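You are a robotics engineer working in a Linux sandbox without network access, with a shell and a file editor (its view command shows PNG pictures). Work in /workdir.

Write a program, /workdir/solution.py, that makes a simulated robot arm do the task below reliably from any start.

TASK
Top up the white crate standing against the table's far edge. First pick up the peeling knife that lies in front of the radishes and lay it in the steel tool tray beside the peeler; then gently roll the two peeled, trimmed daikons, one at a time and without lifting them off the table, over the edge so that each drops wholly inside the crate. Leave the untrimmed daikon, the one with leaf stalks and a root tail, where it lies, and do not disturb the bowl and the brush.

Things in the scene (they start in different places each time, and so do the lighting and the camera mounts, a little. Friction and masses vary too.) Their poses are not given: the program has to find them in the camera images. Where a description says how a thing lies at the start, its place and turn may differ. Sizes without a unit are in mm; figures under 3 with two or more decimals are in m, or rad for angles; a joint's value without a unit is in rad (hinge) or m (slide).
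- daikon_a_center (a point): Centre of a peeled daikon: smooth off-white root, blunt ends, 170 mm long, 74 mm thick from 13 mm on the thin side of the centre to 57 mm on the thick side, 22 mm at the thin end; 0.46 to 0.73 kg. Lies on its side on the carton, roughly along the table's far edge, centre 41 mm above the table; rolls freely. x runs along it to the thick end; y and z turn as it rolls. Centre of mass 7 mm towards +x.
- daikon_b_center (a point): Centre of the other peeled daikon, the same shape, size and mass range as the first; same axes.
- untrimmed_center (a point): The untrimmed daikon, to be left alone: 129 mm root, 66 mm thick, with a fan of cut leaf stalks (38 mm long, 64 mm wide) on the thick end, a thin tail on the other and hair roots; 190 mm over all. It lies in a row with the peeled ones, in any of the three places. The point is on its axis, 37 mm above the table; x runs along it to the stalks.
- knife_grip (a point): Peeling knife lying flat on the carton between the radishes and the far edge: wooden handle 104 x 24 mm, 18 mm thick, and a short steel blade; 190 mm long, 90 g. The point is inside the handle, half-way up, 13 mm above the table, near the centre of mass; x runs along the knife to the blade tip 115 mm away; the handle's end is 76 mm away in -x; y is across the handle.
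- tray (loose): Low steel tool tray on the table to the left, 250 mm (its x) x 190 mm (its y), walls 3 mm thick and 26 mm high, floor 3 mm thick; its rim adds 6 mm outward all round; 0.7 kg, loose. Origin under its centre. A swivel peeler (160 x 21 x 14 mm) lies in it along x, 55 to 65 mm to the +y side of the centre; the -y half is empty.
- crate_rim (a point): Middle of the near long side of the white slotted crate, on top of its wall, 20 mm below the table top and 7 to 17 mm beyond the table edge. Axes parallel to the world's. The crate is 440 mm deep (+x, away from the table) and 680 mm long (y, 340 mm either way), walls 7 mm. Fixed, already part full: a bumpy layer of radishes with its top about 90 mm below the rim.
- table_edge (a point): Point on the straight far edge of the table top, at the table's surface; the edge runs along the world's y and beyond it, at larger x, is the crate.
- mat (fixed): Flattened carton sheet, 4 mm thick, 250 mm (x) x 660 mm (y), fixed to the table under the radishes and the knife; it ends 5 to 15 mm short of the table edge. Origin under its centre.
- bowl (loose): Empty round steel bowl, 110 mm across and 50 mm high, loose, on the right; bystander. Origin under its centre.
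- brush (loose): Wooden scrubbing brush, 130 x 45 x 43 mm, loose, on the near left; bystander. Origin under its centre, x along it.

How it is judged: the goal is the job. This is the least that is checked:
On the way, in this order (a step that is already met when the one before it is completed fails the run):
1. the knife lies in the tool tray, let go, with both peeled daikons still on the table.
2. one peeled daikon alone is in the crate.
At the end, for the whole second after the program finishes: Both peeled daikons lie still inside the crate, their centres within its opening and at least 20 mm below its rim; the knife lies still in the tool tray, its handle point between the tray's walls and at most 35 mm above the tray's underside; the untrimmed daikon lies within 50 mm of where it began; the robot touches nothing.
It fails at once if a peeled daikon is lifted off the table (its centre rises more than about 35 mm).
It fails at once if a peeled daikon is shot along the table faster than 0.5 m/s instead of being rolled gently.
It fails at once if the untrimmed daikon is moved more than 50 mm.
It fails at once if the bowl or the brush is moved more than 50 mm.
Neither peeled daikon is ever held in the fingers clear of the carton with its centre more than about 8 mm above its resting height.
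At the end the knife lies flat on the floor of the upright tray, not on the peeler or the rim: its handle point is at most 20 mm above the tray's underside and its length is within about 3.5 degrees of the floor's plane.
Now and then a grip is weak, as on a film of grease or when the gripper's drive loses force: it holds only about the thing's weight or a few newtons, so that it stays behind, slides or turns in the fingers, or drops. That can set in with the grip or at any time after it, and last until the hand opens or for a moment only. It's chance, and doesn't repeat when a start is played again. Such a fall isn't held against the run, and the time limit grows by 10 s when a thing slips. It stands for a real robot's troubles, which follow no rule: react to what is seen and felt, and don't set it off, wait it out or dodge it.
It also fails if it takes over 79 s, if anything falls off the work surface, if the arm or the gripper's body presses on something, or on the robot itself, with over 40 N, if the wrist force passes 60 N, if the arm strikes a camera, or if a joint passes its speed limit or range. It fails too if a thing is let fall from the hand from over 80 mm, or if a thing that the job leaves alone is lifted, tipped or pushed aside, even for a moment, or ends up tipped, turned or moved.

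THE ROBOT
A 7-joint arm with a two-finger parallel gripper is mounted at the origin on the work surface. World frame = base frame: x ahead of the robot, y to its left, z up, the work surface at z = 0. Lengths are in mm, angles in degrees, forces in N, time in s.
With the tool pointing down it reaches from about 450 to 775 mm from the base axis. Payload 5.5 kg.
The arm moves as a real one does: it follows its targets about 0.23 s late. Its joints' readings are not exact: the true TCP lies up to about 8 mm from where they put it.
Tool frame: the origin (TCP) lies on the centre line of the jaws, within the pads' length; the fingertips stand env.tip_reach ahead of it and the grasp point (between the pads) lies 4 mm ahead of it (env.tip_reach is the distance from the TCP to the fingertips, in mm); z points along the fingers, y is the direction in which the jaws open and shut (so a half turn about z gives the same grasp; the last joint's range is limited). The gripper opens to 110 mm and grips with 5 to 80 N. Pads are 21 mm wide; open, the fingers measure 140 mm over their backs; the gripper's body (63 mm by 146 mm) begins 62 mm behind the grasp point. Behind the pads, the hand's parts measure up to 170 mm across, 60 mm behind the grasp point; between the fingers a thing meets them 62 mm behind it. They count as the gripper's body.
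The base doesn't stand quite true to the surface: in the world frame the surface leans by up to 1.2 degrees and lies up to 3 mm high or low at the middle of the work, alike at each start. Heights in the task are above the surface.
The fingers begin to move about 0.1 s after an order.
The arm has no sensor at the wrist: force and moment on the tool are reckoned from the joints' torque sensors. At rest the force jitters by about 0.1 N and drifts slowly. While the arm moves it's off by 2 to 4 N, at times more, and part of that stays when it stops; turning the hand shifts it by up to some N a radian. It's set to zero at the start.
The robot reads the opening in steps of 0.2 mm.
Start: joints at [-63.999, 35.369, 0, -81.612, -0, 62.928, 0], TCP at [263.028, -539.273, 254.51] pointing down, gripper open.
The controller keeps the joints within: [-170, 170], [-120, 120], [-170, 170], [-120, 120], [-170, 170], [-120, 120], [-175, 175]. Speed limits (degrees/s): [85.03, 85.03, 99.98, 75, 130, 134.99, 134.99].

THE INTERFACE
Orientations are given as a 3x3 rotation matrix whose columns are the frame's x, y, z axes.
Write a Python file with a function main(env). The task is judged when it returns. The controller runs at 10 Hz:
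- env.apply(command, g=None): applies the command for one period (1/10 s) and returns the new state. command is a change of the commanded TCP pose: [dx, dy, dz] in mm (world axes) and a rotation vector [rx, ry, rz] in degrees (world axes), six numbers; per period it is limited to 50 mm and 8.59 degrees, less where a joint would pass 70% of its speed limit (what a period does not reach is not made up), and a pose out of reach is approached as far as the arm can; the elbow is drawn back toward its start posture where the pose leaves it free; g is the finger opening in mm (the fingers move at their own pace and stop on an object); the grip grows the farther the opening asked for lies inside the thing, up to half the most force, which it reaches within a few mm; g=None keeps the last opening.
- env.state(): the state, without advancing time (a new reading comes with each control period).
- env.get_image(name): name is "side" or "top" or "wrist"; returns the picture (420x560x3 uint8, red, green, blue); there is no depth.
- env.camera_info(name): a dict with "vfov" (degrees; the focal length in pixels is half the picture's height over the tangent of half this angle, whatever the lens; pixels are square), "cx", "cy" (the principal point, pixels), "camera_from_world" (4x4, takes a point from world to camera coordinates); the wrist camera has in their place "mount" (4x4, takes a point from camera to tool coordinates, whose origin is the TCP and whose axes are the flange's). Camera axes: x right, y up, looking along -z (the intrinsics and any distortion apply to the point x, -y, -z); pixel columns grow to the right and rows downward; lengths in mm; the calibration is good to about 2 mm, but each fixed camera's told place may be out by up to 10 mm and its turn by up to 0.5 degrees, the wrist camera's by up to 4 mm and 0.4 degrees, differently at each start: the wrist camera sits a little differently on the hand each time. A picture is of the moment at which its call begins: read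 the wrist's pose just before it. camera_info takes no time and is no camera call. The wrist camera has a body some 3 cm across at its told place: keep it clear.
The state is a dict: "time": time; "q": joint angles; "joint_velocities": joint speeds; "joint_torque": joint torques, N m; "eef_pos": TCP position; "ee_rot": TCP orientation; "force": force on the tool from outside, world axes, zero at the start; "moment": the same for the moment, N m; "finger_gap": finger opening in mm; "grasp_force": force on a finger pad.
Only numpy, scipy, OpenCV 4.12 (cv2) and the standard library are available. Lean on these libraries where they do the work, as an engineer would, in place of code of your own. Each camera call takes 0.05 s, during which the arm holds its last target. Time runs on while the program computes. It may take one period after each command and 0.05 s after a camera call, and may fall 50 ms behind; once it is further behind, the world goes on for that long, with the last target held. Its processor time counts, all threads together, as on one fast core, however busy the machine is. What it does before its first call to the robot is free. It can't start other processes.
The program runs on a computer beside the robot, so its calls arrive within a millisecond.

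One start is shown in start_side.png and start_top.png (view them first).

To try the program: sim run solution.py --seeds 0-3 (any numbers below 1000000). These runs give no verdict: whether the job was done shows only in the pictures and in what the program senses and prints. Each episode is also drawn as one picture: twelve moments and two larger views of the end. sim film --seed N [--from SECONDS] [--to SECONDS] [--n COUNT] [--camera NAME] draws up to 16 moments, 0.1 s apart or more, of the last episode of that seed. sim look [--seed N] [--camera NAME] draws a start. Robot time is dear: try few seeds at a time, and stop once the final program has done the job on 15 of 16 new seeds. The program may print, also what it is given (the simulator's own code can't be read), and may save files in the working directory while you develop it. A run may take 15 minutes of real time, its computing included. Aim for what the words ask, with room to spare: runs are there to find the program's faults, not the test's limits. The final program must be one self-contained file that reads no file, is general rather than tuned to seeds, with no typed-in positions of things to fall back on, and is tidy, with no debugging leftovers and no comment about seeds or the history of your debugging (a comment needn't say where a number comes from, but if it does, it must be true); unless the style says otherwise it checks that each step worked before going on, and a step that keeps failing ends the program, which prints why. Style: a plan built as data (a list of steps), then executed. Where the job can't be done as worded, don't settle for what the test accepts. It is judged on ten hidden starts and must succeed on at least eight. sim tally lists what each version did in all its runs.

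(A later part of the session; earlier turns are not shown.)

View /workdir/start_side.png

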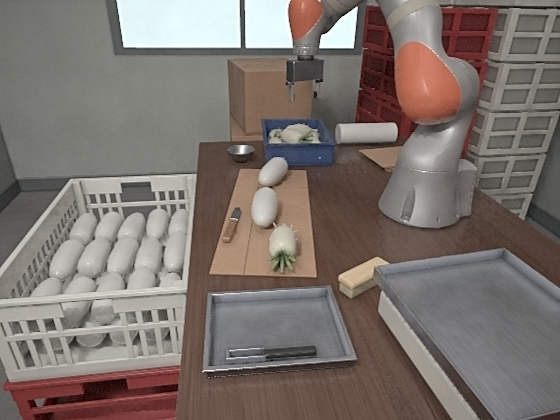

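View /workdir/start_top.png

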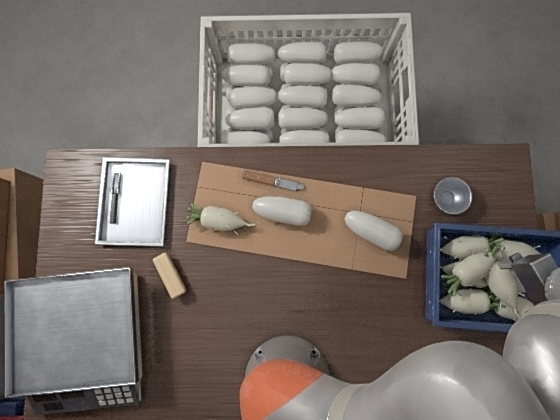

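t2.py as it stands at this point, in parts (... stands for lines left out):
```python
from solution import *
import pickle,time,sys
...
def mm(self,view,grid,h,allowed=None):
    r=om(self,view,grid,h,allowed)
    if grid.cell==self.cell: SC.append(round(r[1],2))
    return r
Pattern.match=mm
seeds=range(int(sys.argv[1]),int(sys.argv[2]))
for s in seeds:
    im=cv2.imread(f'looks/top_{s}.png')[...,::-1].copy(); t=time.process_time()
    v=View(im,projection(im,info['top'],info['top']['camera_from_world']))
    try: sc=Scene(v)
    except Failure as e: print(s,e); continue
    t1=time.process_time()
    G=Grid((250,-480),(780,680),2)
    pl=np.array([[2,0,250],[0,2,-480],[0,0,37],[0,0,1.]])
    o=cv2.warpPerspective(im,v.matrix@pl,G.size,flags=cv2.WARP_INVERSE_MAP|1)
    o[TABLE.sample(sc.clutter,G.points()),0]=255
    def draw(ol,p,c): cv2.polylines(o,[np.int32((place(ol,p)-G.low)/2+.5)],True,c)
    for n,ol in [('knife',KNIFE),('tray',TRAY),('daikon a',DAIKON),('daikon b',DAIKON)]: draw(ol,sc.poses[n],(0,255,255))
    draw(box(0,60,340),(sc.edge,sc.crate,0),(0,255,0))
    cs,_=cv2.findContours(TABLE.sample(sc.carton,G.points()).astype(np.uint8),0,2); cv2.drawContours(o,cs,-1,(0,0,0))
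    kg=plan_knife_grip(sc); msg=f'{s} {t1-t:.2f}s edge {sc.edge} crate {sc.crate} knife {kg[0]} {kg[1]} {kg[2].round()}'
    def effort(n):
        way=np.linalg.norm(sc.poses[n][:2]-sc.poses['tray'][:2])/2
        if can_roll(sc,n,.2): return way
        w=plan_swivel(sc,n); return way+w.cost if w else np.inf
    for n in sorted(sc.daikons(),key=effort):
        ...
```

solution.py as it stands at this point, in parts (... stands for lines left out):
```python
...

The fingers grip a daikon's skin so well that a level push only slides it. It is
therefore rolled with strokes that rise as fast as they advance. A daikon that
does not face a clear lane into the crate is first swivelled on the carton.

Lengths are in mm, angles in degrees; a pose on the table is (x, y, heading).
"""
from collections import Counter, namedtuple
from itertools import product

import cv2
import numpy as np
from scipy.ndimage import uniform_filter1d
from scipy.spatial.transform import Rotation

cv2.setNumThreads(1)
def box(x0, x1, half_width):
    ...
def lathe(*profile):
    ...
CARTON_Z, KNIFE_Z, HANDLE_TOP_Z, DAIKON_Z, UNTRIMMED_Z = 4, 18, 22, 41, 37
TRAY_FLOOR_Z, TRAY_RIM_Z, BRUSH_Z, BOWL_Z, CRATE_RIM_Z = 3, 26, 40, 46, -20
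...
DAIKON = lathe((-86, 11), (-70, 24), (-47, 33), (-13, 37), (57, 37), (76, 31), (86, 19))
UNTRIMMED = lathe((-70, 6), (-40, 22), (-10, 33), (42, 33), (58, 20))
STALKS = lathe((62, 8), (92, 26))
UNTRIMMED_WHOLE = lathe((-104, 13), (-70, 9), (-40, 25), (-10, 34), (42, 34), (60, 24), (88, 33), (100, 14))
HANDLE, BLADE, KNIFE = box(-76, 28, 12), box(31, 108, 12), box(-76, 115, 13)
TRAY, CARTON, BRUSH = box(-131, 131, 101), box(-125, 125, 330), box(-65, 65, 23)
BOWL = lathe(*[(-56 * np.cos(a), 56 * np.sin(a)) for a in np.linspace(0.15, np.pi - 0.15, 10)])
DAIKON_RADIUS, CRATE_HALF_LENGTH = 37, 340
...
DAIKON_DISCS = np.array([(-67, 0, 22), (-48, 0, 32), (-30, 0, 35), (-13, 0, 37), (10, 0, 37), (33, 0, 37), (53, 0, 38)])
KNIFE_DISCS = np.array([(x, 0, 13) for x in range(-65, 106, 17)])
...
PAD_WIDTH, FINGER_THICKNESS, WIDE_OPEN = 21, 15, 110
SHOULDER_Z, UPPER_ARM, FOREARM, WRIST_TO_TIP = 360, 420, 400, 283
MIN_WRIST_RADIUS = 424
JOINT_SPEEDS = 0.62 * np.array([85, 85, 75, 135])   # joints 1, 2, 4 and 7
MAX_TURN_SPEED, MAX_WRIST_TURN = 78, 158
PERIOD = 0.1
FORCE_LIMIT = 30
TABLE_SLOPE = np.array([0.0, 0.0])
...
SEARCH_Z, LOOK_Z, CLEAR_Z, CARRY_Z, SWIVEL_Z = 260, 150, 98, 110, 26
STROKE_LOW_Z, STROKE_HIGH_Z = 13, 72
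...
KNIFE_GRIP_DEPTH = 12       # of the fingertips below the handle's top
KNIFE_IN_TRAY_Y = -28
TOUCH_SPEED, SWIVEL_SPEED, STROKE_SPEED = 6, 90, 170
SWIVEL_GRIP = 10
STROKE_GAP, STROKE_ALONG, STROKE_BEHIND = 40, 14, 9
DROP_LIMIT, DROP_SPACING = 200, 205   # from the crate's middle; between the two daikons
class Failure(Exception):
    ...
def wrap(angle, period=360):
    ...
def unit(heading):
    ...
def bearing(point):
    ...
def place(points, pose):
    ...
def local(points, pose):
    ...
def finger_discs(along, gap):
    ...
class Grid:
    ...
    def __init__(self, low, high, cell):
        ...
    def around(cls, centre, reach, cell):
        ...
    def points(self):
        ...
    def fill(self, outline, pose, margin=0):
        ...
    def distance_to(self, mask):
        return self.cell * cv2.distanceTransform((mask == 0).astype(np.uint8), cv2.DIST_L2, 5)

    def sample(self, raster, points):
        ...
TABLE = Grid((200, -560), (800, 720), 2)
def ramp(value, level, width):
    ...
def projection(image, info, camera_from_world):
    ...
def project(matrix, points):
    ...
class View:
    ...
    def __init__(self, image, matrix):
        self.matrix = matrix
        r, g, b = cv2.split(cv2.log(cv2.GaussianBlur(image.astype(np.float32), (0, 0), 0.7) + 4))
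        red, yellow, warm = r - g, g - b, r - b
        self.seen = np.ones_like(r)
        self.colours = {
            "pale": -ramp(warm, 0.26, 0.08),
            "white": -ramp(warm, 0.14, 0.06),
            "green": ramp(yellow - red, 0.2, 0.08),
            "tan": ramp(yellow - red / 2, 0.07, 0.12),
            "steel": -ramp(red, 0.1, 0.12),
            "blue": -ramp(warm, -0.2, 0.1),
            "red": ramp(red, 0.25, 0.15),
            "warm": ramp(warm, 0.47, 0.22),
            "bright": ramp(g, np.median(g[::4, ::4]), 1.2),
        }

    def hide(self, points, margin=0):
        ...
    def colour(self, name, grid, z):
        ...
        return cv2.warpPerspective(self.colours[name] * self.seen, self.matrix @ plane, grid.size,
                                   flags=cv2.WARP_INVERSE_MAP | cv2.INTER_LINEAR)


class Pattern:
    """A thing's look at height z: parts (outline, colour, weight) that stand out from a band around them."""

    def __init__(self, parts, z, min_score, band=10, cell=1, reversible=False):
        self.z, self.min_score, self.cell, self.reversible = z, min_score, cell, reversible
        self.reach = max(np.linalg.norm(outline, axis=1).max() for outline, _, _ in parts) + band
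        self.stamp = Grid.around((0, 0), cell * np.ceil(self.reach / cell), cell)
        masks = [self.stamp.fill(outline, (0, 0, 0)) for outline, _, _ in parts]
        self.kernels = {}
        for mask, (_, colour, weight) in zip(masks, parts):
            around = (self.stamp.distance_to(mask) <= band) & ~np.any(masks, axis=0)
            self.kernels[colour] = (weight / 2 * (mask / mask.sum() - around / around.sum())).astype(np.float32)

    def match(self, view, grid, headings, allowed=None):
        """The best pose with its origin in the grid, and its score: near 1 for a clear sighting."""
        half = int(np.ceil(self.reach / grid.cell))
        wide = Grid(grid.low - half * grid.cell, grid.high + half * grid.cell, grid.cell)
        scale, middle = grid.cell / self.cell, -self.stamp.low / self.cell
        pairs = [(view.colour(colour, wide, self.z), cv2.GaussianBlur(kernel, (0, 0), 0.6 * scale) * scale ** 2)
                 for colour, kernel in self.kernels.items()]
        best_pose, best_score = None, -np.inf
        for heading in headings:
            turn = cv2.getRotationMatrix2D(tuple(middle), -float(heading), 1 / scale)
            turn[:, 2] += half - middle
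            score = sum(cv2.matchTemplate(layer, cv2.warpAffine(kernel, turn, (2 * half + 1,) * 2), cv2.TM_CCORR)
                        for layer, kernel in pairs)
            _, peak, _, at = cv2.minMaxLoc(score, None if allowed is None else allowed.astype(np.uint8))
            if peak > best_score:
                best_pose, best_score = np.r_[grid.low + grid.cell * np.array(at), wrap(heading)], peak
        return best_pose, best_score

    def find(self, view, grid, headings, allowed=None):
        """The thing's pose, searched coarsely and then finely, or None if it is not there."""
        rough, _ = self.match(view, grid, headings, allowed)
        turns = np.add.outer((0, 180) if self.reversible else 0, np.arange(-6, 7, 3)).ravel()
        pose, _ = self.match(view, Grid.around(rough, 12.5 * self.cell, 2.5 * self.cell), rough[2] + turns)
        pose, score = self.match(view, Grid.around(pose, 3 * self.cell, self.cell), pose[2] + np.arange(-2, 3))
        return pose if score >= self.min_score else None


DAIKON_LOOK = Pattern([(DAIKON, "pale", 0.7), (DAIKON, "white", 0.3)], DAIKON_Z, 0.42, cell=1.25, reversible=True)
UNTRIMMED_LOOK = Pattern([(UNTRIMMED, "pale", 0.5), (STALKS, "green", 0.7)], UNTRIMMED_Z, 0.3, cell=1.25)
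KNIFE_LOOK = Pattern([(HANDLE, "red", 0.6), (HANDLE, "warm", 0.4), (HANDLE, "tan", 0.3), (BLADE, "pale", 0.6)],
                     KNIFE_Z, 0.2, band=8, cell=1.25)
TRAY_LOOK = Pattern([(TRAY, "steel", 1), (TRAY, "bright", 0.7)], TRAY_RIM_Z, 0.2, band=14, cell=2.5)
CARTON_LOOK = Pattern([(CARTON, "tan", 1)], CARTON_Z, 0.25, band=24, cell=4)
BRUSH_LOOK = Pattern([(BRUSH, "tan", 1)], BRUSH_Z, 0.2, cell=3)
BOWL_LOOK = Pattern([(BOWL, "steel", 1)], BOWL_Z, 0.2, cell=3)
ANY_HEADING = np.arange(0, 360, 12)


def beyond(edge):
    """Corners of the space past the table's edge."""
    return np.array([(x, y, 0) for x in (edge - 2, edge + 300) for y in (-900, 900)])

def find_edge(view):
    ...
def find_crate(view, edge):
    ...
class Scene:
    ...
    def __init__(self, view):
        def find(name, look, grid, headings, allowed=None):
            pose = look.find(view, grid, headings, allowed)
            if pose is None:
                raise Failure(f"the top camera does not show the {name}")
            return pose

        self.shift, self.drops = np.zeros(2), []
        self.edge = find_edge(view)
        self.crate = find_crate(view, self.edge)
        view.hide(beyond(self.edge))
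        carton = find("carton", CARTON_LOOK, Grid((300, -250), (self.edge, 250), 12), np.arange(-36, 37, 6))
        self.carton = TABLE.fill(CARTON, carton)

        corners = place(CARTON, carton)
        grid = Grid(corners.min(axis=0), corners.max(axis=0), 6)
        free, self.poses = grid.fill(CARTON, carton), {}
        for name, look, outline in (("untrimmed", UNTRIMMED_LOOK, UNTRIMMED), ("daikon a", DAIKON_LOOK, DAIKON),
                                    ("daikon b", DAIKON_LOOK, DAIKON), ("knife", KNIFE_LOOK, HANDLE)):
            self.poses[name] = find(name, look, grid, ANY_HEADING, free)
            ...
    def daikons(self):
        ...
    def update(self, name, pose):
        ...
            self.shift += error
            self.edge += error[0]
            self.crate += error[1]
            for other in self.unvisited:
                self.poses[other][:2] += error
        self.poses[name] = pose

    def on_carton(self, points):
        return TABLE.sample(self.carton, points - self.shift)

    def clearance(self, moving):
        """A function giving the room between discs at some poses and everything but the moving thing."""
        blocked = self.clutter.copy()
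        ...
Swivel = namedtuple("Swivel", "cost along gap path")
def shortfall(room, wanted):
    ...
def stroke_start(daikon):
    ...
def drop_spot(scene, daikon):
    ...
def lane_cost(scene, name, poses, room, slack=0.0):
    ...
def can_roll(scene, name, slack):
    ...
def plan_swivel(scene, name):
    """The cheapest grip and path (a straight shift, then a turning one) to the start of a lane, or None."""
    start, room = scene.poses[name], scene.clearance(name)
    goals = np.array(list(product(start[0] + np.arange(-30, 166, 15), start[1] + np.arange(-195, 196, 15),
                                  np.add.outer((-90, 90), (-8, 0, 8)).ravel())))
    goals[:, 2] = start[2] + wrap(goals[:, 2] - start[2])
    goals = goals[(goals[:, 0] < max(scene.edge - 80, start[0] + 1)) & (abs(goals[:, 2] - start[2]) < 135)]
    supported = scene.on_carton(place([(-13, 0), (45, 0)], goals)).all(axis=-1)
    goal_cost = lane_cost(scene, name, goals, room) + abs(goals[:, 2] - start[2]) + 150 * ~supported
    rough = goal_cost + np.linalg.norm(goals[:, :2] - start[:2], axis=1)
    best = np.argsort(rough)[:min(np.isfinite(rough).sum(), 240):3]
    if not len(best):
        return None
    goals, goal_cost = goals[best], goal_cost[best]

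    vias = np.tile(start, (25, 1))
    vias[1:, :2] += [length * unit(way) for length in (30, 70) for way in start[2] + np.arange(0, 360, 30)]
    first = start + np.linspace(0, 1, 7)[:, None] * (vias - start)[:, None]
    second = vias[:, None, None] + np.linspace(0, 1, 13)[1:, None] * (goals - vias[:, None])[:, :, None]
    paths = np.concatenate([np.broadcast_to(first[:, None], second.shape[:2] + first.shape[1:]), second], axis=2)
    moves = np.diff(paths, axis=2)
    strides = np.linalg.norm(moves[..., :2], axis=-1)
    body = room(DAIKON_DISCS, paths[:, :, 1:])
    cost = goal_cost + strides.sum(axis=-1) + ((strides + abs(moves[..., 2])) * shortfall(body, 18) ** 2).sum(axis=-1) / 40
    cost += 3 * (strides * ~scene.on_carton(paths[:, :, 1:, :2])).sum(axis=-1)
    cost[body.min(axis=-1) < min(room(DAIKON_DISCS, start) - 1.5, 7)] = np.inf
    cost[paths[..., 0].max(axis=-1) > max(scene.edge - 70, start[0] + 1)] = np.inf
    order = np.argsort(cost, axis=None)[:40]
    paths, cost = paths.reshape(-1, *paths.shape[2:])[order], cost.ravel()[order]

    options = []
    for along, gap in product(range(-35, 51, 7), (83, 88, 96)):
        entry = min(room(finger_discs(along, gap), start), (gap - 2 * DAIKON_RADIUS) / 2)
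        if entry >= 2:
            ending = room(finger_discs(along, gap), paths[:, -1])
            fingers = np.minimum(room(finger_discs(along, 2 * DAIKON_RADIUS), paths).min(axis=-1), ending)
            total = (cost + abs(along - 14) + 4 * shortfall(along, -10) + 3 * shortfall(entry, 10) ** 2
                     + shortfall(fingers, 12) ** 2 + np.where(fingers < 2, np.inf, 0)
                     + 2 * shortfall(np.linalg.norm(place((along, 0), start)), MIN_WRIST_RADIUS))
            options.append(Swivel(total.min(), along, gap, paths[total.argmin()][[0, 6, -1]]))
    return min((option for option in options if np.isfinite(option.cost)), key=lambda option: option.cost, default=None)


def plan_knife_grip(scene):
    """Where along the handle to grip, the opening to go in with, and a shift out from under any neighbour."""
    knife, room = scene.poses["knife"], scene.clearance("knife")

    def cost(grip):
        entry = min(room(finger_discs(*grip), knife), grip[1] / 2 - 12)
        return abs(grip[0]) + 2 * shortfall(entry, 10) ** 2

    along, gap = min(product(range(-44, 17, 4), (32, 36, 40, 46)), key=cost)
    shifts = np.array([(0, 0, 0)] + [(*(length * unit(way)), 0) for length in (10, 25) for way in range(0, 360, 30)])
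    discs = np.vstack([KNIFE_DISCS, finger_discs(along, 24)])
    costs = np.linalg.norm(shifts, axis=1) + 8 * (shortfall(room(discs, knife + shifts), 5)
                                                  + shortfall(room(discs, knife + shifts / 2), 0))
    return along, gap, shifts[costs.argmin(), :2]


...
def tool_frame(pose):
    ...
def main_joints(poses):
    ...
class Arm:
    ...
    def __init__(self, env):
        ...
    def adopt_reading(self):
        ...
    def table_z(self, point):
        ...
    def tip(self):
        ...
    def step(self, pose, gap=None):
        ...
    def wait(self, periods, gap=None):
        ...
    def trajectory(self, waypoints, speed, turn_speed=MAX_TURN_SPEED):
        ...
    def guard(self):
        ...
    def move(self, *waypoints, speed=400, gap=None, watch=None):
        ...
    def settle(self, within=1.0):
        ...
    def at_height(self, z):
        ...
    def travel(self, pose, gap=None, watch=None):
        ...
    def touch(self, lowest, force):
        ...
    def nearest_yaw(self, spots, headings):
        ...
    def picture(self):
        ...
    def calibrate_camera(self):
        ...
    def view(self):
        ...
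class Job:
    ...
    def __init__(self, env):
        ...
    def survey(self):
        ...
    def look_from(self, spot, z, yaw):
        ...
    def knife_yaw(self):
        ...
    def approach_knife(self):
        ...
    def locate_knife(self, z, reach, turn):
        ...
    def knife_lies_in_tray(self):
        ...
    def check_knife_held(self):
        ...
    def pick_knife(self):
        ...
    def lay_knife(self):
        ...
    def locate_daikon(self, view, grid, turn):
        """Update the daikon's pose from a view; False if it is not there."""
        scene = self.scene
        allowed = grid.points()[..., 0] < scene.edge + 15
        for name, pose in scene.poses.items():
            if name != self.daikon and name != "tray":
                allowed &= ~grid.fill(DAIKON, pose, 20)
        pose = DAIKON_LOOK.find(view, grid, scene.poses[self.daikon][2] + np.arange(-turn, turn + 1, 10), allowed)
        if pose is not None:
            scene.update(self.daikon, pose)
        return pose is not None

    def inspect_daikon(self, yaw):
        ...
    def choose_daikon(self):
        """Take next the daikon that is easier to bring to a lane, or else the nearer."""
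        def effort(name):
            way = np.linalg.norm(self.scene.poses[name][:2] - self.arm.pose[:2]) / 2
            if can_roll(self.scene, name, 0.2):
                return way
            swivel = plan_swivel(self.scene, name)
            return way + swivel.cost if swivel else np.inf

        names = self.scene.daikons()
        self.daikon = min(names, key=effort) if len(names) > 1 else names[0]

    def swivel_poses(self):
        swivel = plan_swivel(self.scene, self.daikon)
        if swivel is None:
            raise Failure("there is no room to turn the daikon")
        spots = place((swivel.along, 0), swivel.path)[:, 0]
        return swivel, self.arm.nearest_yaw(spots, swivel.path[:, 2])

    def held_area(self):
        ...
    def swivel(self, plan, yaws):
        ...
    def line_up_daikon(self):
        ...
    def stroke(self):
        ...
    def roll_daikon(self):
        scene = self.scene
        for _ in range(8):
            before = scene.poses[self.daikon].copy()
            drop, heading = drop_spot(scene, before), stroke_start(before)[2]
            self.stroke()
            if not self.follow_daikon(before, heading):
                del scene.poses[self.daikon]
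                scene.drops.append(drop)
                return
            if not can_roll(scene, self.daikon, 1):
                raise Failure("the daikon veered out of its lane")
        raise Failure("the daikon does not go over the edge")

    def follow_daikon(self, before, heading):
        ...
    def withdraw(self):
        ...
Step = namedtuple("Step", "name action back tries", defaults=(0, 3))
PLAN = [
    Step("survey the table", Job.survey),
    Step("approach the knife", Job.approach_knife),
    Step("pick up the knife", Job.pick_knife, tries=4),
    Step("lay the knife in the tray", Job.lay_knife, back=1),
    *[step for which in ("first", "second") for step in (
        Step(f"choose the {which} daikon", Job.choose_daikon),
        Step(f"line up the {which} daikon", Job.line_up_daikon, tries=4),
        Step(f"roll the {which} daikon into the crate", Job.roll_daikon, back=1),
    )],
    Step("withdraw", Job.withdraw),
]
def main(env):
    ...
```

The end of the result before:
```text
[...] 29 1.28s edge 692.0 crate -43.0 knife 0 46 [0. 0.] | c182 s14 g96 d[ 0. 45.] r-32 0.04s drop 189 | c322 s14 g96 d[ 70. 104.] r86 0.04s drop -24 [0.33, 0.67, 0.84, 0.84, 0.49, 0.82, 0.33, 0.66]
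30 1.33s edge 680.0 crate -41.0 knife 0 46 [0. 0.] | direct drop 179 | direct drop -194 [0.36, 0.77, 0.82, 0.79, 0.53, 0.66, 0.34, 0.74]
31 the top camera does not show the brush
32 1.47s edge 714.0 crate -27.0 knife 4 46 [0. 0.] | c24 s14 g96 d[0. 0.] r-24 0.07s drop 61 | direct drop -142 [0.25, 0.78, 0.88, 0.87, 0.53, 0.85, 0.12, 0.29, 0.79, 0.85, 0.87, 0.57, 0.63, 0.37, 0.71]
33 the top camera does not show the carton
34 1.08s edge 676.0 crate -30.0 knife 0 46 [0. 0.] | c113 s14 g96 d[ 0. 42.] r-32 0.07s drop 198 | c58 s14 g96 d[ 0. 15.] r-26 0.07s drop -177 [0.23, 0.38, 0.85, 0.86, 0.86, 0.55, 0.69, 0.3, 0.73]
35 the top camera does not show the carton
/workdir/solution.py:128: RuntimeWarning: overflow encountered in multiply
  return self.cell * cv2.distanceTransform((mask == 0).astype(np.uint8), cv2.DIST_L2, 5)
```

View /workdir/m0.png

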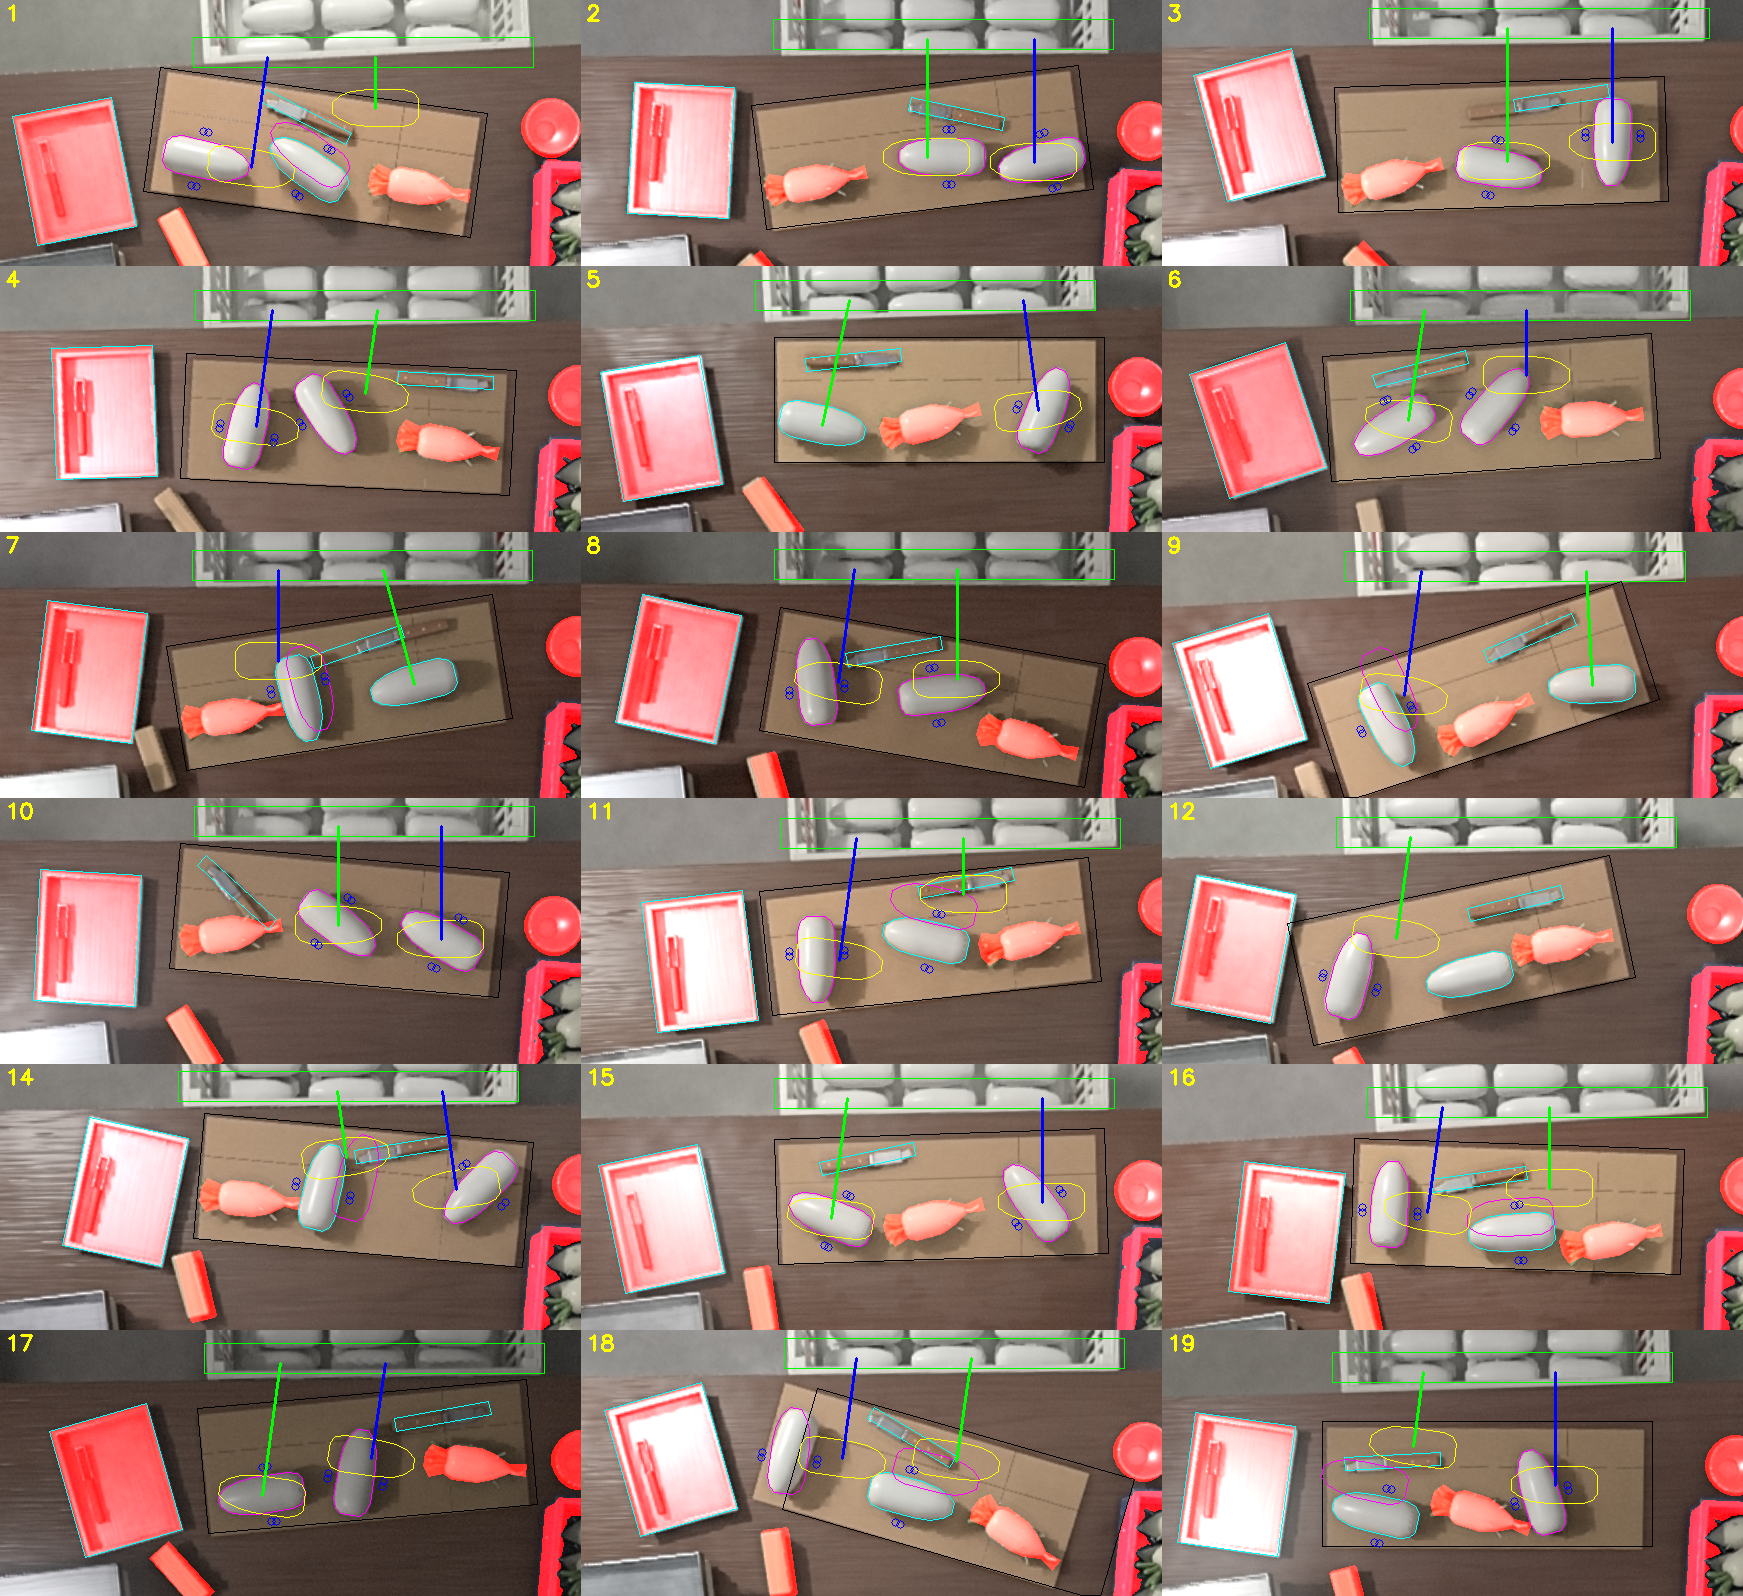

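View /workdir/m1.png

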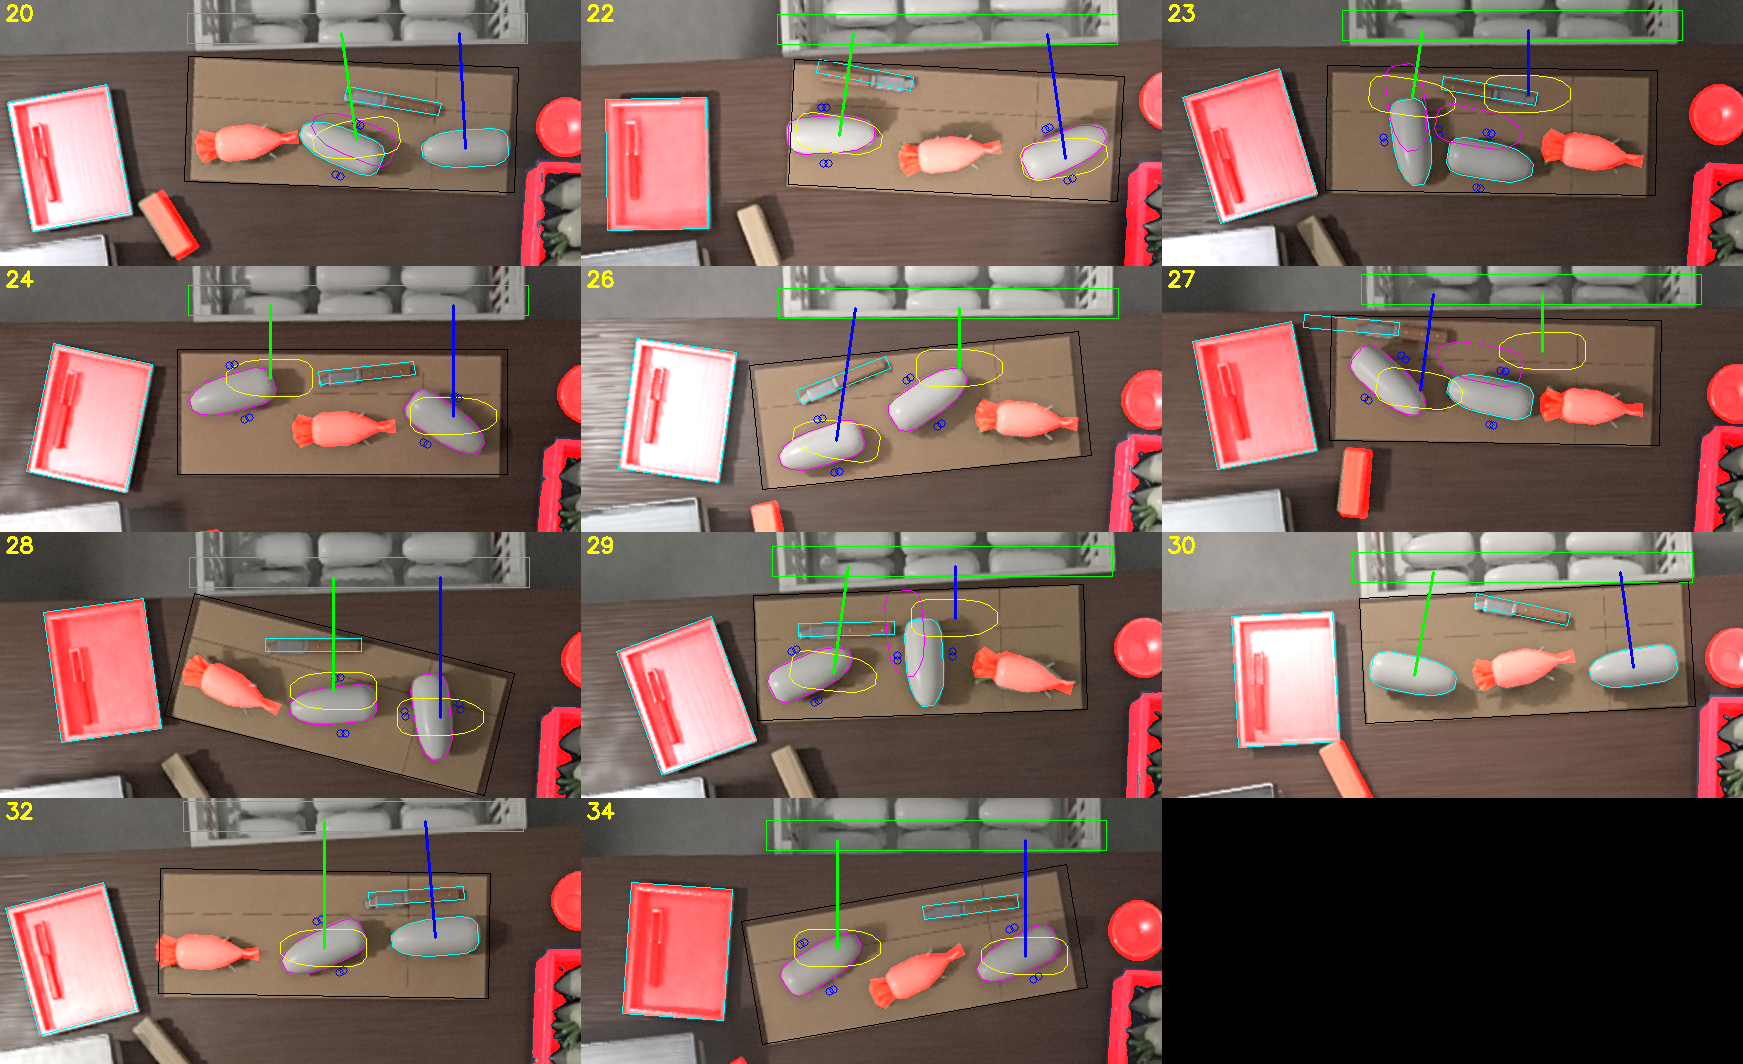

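```bash
cd /workdir; cat > ed.py <<'E'
s=open('/workdir/solution.py').read()
def rep(a,b):
    global s
    assert s.count(a)==1,(s.count(a),a)
    s=s.replace(a,b)
def between(a,b,new):
    global s
    assert s.count(a)==1,(s.count(a),a)
    i=s.index(a); j=s.index(b,i); s=s[:i]+new+s[j:]
def save(): open('/workdir/solution.py','w').write(s)
E
python3 - <<'E'
exec(open('ed.py').read())
rep("ramp(yellow - red / 2, 0.07, 0.12)","ramp(yellow - red / 2, 0.055, 0.06)")
rep("cv2.DIST_L2, 5)","cv2.DIST_L2, 5).clip(max=1e4)")
rep("band=10, cell=1, reversible=False):","band=10, cell=1.25, rivals=1):")
rep("self.cell, self.reversible = z, min_score, cell, reversible","self.cell, self.rivals = z, min_score, cell, rivals")
rep('"""The best pose with its origin in the grid, and its score: near 1 for a clear sighting."""','"""(score, pose) for each heading, best first, with origins in the grid. A perfect sighting scores about 1."""')
rep("        best_pose, best_score = None, -np.inf\n","        matches = []\n")
between("            if peak > best_score","TRAY_LOOK =",'''            matches.append((peak, np.r_[grid.low + grid.cell * np.array(at), wrap(heading)]))
        return sorted(matches, key=lambda match: -match[0])

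    def find(self, view, grid, headings, allowed=None):
        """The thing's pose, searched coarsely and then finely, or None if it is not there."""
        rivals = []
        for _, pose in self.match(view, grid, headings, allowed):
            if len(rivals) < self.rivals and all(abs(wrap(pose[2] - rival[2])) > 25 for rival in rivals):
                rivals.append(pose)
        _, pose = max((self.match(view, Grid.around(rival, 10 * self.cell, 2 * self.cell), rival[2] + np.arange(-6, 7, 3))[0]
                       for rival in rivals), key=lambda match: match[0])
        score, pose = self.match(view, Grid.around(pose, 3 * self.cell, self.cell), pose[2] + np.arange(-2, 3))[0]
        return pose if score >= self.min_score else None


DAIKON_LOOK = Pattern([(DAIKON, "pale", 0.7), (DAIKON, "white", 0.3)], DAIKON_Z, 0.42, rivals=2)
UNTRIMMED_LOOK = Pattern([(UNTRIMMED, "pale", 0.5), (STALKS, "green", 0.7)], UNTRIMMED_Z, 0.3)
KNIFE_LOOK = Pattern([(HANDLE, "red", 0.8), (HANDLE, "warm", 0.4), (HANDLE, "tan", 0.2), (BLADE, "pale", 0.5)],
                     KNIFE_Z, 0.2, band=8, rivals=3)
''')
rep("self.poses[name] = find(name, look, grid, ANY_HEADING, free)","self.poses[name] = find(name, look, grid, ANY_HEADING, free)")
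rep("ANY_HEADING = np.arange(0, 360, 12)","ANY_HEADING = np.arange(0, 360, 9)")
rep("pose = DAIKON_LOOK.find(view, grid, scene.poses[self.daikon][2] + np.arange(-turn, turn + 1, 10), allowed)",
    "headings = scene.poses[self.daikon][2] + np.add.outer((0, 180), np.arange(-turn, turn + 1, 10)).ravel()\n        pose = DAIKON_LOOK.find(view, grid, headings, allowed)")
rep("vias = np.tile(start, (25, 1))","vias = np.tile(start, (37, 1))")
rep("for length in (30, 70) for way in start","for length in (30, 70, 120) for way in start")
rep("from collections import Counter, namedtuple\n","from collections import Counter, namedtuple\nfrom copy import copy\n")
rep('''def plan_knife_grip''','''def order_cost(scene, order):
    """The cost of bringing the daikons to their lanes in this order."""
    scene, total = copy(scene), 0
    for name in order:
        pose = scene.poses[name]
        if not can_roll(scene, name, 0.2):
            swivel = plan_swivel(scene, name)
            if swivel is None:
                return total + 1e4 * len(scene.daikons())
            pose, total = swivel.path[-1], total + swivel.cost + 100
        scene = scene.without(name, drop_spot(scene, pose))
    return total


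def plan_knife_grip''')
rep('''    def on_carton''','''    def without(self, name, drop):
        """The scene after a daikon has gone over the edge at this spot."""
        after = copy(self)
        after.poses = {other: pose for other, pose in self.poses.items() if other != name}
        after.drops = [*self.drops, drop]
        return after

    def on_carton''')
rep("scene, total = copy(scene), 0","total = 0")
between('        """Take next the daikon that is easier','    def swivel_poses','''        """Take next the daikon that leaves the least to do, preferring the nearer."""
        def effort(order):
            return order_cost(self.scene, order) + np.linalg.norm(self.scene.poses[order[0]][:2] - self.arm.pose[:2]) / 3

        names = self.scene.daikons()
        self.daikon = min(permutations(names), key=effort)[0] if len(names) > 1 else names[0]

''')
rep("import product","import permutations, product")
rep('''                del scene.poses[self.daikon]
                scene.drops.append(drop)
''','''                self.scene = scene.without(self.daikon, drop)
''')
save()
t=open('t2.py').read()
t=t.replace("round(r[1],2)","round(r[0][0],2)").replace("for n in sorted(sc.daikons(),key=effort):","for n in min(permutations(sc.daikons()),key=lambda o:order_cost(sc,o)+np.linalg.norm(sc.poses[o[0]][:2]-sc.poses['tray'][:2])/3):").replace("print(s,e);","print(s,e,SC);SC.clear();")
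open('t2.py','w').write(t)
E
python3 t2.py 0 36; python3 -c "
import cv2,numpy as np
cv2.imwrite('m.png',cv2.resize(np.hstack([cv2.imread('m0.png'),cv2.imread('m1.png')]),None,fx=.7,fy=.7,interpolation=cv2.INTER_AREA))"
```

View /workdir/m.png

```text
0 1.93s edge 690.0 crate -27.0 knife 0 40 [0. 0.] | c115 s14 g96 d[ 0. 21.] r-14 0.07s drop 199 | c55 s14 g96 d[ 0. 21.] r6 0.06s drop -6 [0.39, 0.73, 0.87, 0.85, 0.5, 0.85, 0.33, 0.74]
1 2.31s edge 646.0 crate -47.0 knife 0 46 [0. 0.] | c224 s14 g96 d[120.  67.] r35 0.07s drop -22 | c154 s14 g96 d[ 0. 91.] r4 0.07s drop 195 [0.58, 0.82, 0.87, 0.86, 0.47, 0.84, 0.45, 0.66]
2 1.93s edge 682.0 crate -45.0 knife 0 40 [0. 0.] | c70 s14 g96 d[0. 0.] r-13 0.09s drop -194 | direct drop 4 [0.67, 0.81, 0.87, 0.86, 0.53, 0.72, 0.47, 0.77]
3 1.54s edge 704.0 crate -74.0 knife 0 46 [0. 0.] | c31 s14 g96 d[ 0. 21.] r10 1.01s drop 66 | c89 s14 g96 d[0. 0.] r-89 0.13s drop -145 [0.61, 0.78, 0.86, 0.82, 0.42, 0.75, 0.47, 0.62]
4 1.87s edge 672.0 crate -51.0 knife 0 46 [0. 0.] | c170 s14 g96 d[ 0. 87.] r50 0.09s drop -21 | c151 s14 g96 d[ 0. 15.] r-84 0.06s drop 188 [0.69, 0.76, 0.87, 0.86, 0.43, 0.73, 0.55, 0.66]
5 1.57s edge 692.0 crate -9.0 knife 0 46 [0. 0.] | direct drop 155 | c145 s14 g96 d[ 0. 15.] r-61 0.09s drop -193 [0.45, 0.76, 0.87, 0.81, 0.47, 0.72, 0.42, 0.66]
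6 1.71s edge 672.0 crate -37.0 knife 0 46 [0. 0.] | c156 s14 g96 d[  0. 106.] r-50 0.09s drop -25 | c125 s14 g96 d[ 0. 30.] r-39 0.08s drop 192 [0.47, 0.73, 0.83, 0.82, 0.42, 0.67, 0.37, 0.53]
7 1.69s edge 684.0 crate -44.0 knife 0 46 [0. 0.] | direct drop -41 | c247 s28 g96 d[30. 86.] r76 0.08s drop 169 [0.55, 0.79, 0.84, 0.84, 0.48, 0.98, 0.48, 0.81]
8 1.99s edge 686.0 crate -47.0 knife 0 46 [0. 0.] | c180 s14 g96 d[ 0. 30.] r75 0.18s drop 196 | c30 s14 g96 d[ 0. 21.] r-7 0.15s drop -9 [0.59, 0.78, 0.88, 0.87, 0.44, 0.89, 0.46, 0.82]
9 1.96s edge 682.0 crate -27.0 knife 0 46 [0. 0.] | c208 s14 g96 d[30. 65.] r55 0.16s drop 193 | direct drop -139 [0.65, 0.84, 0.86, 0.85, 0.52, 0.96, 0.44, 0.81]
10 2.00s edge 704.0 crate -48.0 knife 16 46 [25.  0.] | c59 s14 g96 d[0. 0.] r37 0.10s drop 53 | c29 s14 g96 d[0. 0.] r29 0.10s drop -152 [0.65, 0.79, 0.86, 0.84, 0.42, 0.56, 0.56, 0.81]
11 2.05s edge 680.0 crate -59.0 knife 0 46 [0. 0.] | c153 s14 g96 d[70. 63.] r13 0.05s drop -24 | c181 s14 g96 d[ 0. 45.] r81 0.08s drop 191 [0.51, 0.77, 0.86, 0.86, 0.56, 0.73, 0.46, 0.75]
12 1.68s edge 682.0 crate -9.0 knife 0 46 [0. 0.] | c345 s14 g96 d[  0. 117.] r-83 0.15s drop 194 | c352 s14 g96 d[120. 175.] r-21 0.07s drop -15 [0.51, 0.8, 0.85, 0.81, 0.49, 0.71, 0.44, 0.67]
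13 2.01s edge 692.0 crate -30.0 knife 0 46 [0. 0.] | c71 s14 g96 d[0. 0.] r8 0.10s drop 187 | c195 s14 g96 d[ 0. 75.] r87 0.12s drop -193 [0.51, 0.84, 0.72, 0.71, 0.4, 0.39, 0.53, 0.73]
14 1.79s edge 706.0 crate -17.0 knife 0 46 [0. 0.] | c251 s-7 g96 d[ 0. 42.] r104 0.12s drop 21 | c133 s14 g96 d[ 0. 45.] r-37 0.08s drop -187 [0.52, 0.79, 0.8, 0.8, 0.46, 0.55, 0.46, 0.6]
15 2.13s edge 692.0 crate -46.0 knife 0 46 [0. 0.] | c107 s14 g96 d[0. 0.] r15 0.08s drop 195 | c104 s14 g96 d[ 0. 15.] r53 0.14s drop -195 [0.57, 0.85, 0.84, 0.84, 0.4, 0.66, 0.48, 0.74]
16 1.85s edge 674.0 crate -70.0 knife 0 46 [0. 0.] | c287 s14 g96 d[ 0. 81.] r86 0.11s drop 197 | c127 s14 g96 d[30. 86.] r-4 0.08s drop -9 [0.58, 0.76, 0.87, 0.86, 0.55, 1.06, 0.42, 0.83]
17 1.70s edge 694.0 crate -69.0 knife -28 46 [0. 0.] | c123 s14 g96 d[0. 0.] r-17 0.06s drop 189 | c190 s14 g96 d[ 0. 54.] r-89 0.05s drop -18 [0.47, 0.68, 0.83, 0.83, 0.38, 0.66, 0.47, 0.72]
18 1.74s edge 704.0 crate -67.0 knife 0 46 [0. 0.] | c149 s14 g96 d[70. 48.] r7 0.10s drop -31 | c240 s14 g96 d[  0. 135.] r-72 0.09s drop 193 [0.57, 0.76, 0.85, 0.75, 0.41, 0.78, 0.47, 0.71]
19 1.54s edge 676.0 crate 0.0 knife 0 46 [0. 0.] | c200 s14 g96 d[30. 86.] r4 0.09s drop 199 | c166 s7 g96 d[ 0. 21.] r73 0.13s drop -90 [0.72, 0.76, 0.87, 0.8, 0.45, 0.44, 0.55, 0.79]
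20 1.77s edge 694.0 crate -35.0 knife 0 46 [0. 0.] | c124 s14 g96 d[30. 16.] r30 0.09s drop 21 | direct drop -202 [0.57, 0.8, 0.86, 0.76, 0.48, 0.62, 0.49, 0.54]
21 1.90s edge 676.0 crate 13.0 knife 0 46 [0. 0.] | c146 s14 g96 d[ 0. 47.] r-75 0.10s drop 20 | c171 s14 g96 d[ 0. 60.] r77 0.05s drop -194 [0.45, 0.76, 0.82, 0.81, 0.42, 0.48, 0.38, 0.79]
22 1.69s edge 692.0 crate -53.0 knife 0 46 [0. 0.] | c78 s14 g96 d[ 0. 15.] r-10 0.07s drop 189 | c93 s14 g96 d[ 0. 15.] r-16 0.06s drop -198 [0.55, 0.77, 0.78, 0.75, 0.36, 0.93, 0.46, 0.72]
23 2.03s edge 700.0 crate -21.0 knife 0 46 [0. 0.] | c231 s14 g96 d[ 70. 120.] r11 0.08s drop -29 | c124 s14 g96 d[ 0. 15.] r82 0.11s drop 187 [0.63, 0.75, 0.89, 0.87, 0.48, 0.8, 0.51, 0.74]
24 2.07s edge 682.0 crate -37.0 knife 0 46 [0. 0.] | c116 s14 g96 d[ 0. 81.] r-16 0.09s drop 179 | c84 s14 g96 d[ 0. 15.] r34 0.13s drop -189 [0.62, 0.87, 0.88, 0.87, 0.56, 0.86, 0.56, 0.72]
25 2.06s edge 704.0 crate -38.0 knife 0 46 [0. 0.] | c42 s14 g96 d[ 0. 15.] r9 0.08s drop 173 | c19 s14 g96 d[0. 0.] r-19 0.10s drop -143 [0.53, 0.8, 0.84, 0.8, 0.37, 0.67, 0.34, 0.63]
26 1.70s edge 676.0 crate -54.0 knife 0 46 [0. 0.] | c119 s14 g96 d[ 0. 85.] r-34 0.07s drop -21 | c111 s14 g96 d[ 0. 34.] r-26 0.08s drop 188 [0.63, 0.77, 0.86, 0.85, 0.43, 0.48, 0.51, 0.62]
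27 1.95s edge 704.0 crate -58.0 knife 0 46 [0. 0.] | c212 s14 g96 d[ 70. 129.] r12 0.07s drop -22 | c156 s14 g96 d[ 0. 62.] r34 0.08s drop 197 [0.55, 0.76, 0.89, 0.87, 0.44, 0.95, 0.52, 0.78]
28 1.97s edge 670.0 crate -39.0 knife 0 46 [0. 0.] | c50 s14 g96 d[ 0. 30.] r-5 0.14s drop 53 | c99 s14 g96 d[ 0. 15.] r83 0.17s drop -161 [0.55, 0.8, 0.88, 0.88, 0.55, 0.86, 0.46, 0.75]
29 2.00s edge 692.0 crate -43.0 knife -4 46 [0. 0.] | c182 s14 g96 d[ 0. 45.] r-32 0.05s drop 189 | c302 s14 g96 d[ 70. 104.] r86 0.06s drop -24 [0.43, 0.67, 0.84, 0.84, 0.48, 0.82, 0.44, 0.66]
30 1.76s edge 680.0 crate -41.0 knife 0 46 [0. 0.] | direct drop 179 | direct drop -194 [0.59, 0.77, 0.81, 0.79, 0.51, 0.66, 0.61, 0.73]
31 1.48s edge 668.0 crate -11.0 knife 0 46 [0. 0.] | c96 s14 g96 d[ 0. 30.] r-66 0.10s drop 26 | c177 s14 g96 d[ 0. 30.] r83 0.05s drop -185 [0.48, 0.78, 0.88, 0.87, 0.49, 0.85, 0.24, 0.7]
32 1.47s edge 714.0 crate -27.0 knife 0 46 [0. 0.] | c24 s14 g96 d[0. 0.] r-24 0.10s drop 62 | direct drop -142 [0.44, 0.79, 0.87, 0.85, 0.54, 0.62, 0.42, 0.71]
33 1.54s edge 712.0 crate -17.0 knife 0 46 [0. 0.] | c73 s14 g96 d[0. 0.] r-20 0.08s drop 32 | c80 s14 g96 d[ 0. 15.] r15 0.06s drop -186 [0.42, 0.82, 0.86, 0.82, 0.56, 0.78, 0.44, 0.7]
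34 1.83s edge 676.0 crate -30.0 knife 0 46 [0. 0.] | c114 s14 g96 d[ 0. 42.] r-32 0.09s drop 199 | c57 s14 g96 d[ 0. 15.] r-25 0.09s drop -177 [0.69, 0.85, 0.86, 0.86, 0.51, 0.69, 0.58, 0.73]
35 1.47s edge 684.0 crate -19.0 knife 0 46 [0. 0.] | c102 s14 g96 d[0. 0.] r-79 0.10s drop 183 | c72 s14 g96 d[ 0. 15.] r15 0.08s drop -178 [0.44, 0.79, 0.78, 0.68, 0.39, 0.44, 0.42, 0.77]
```

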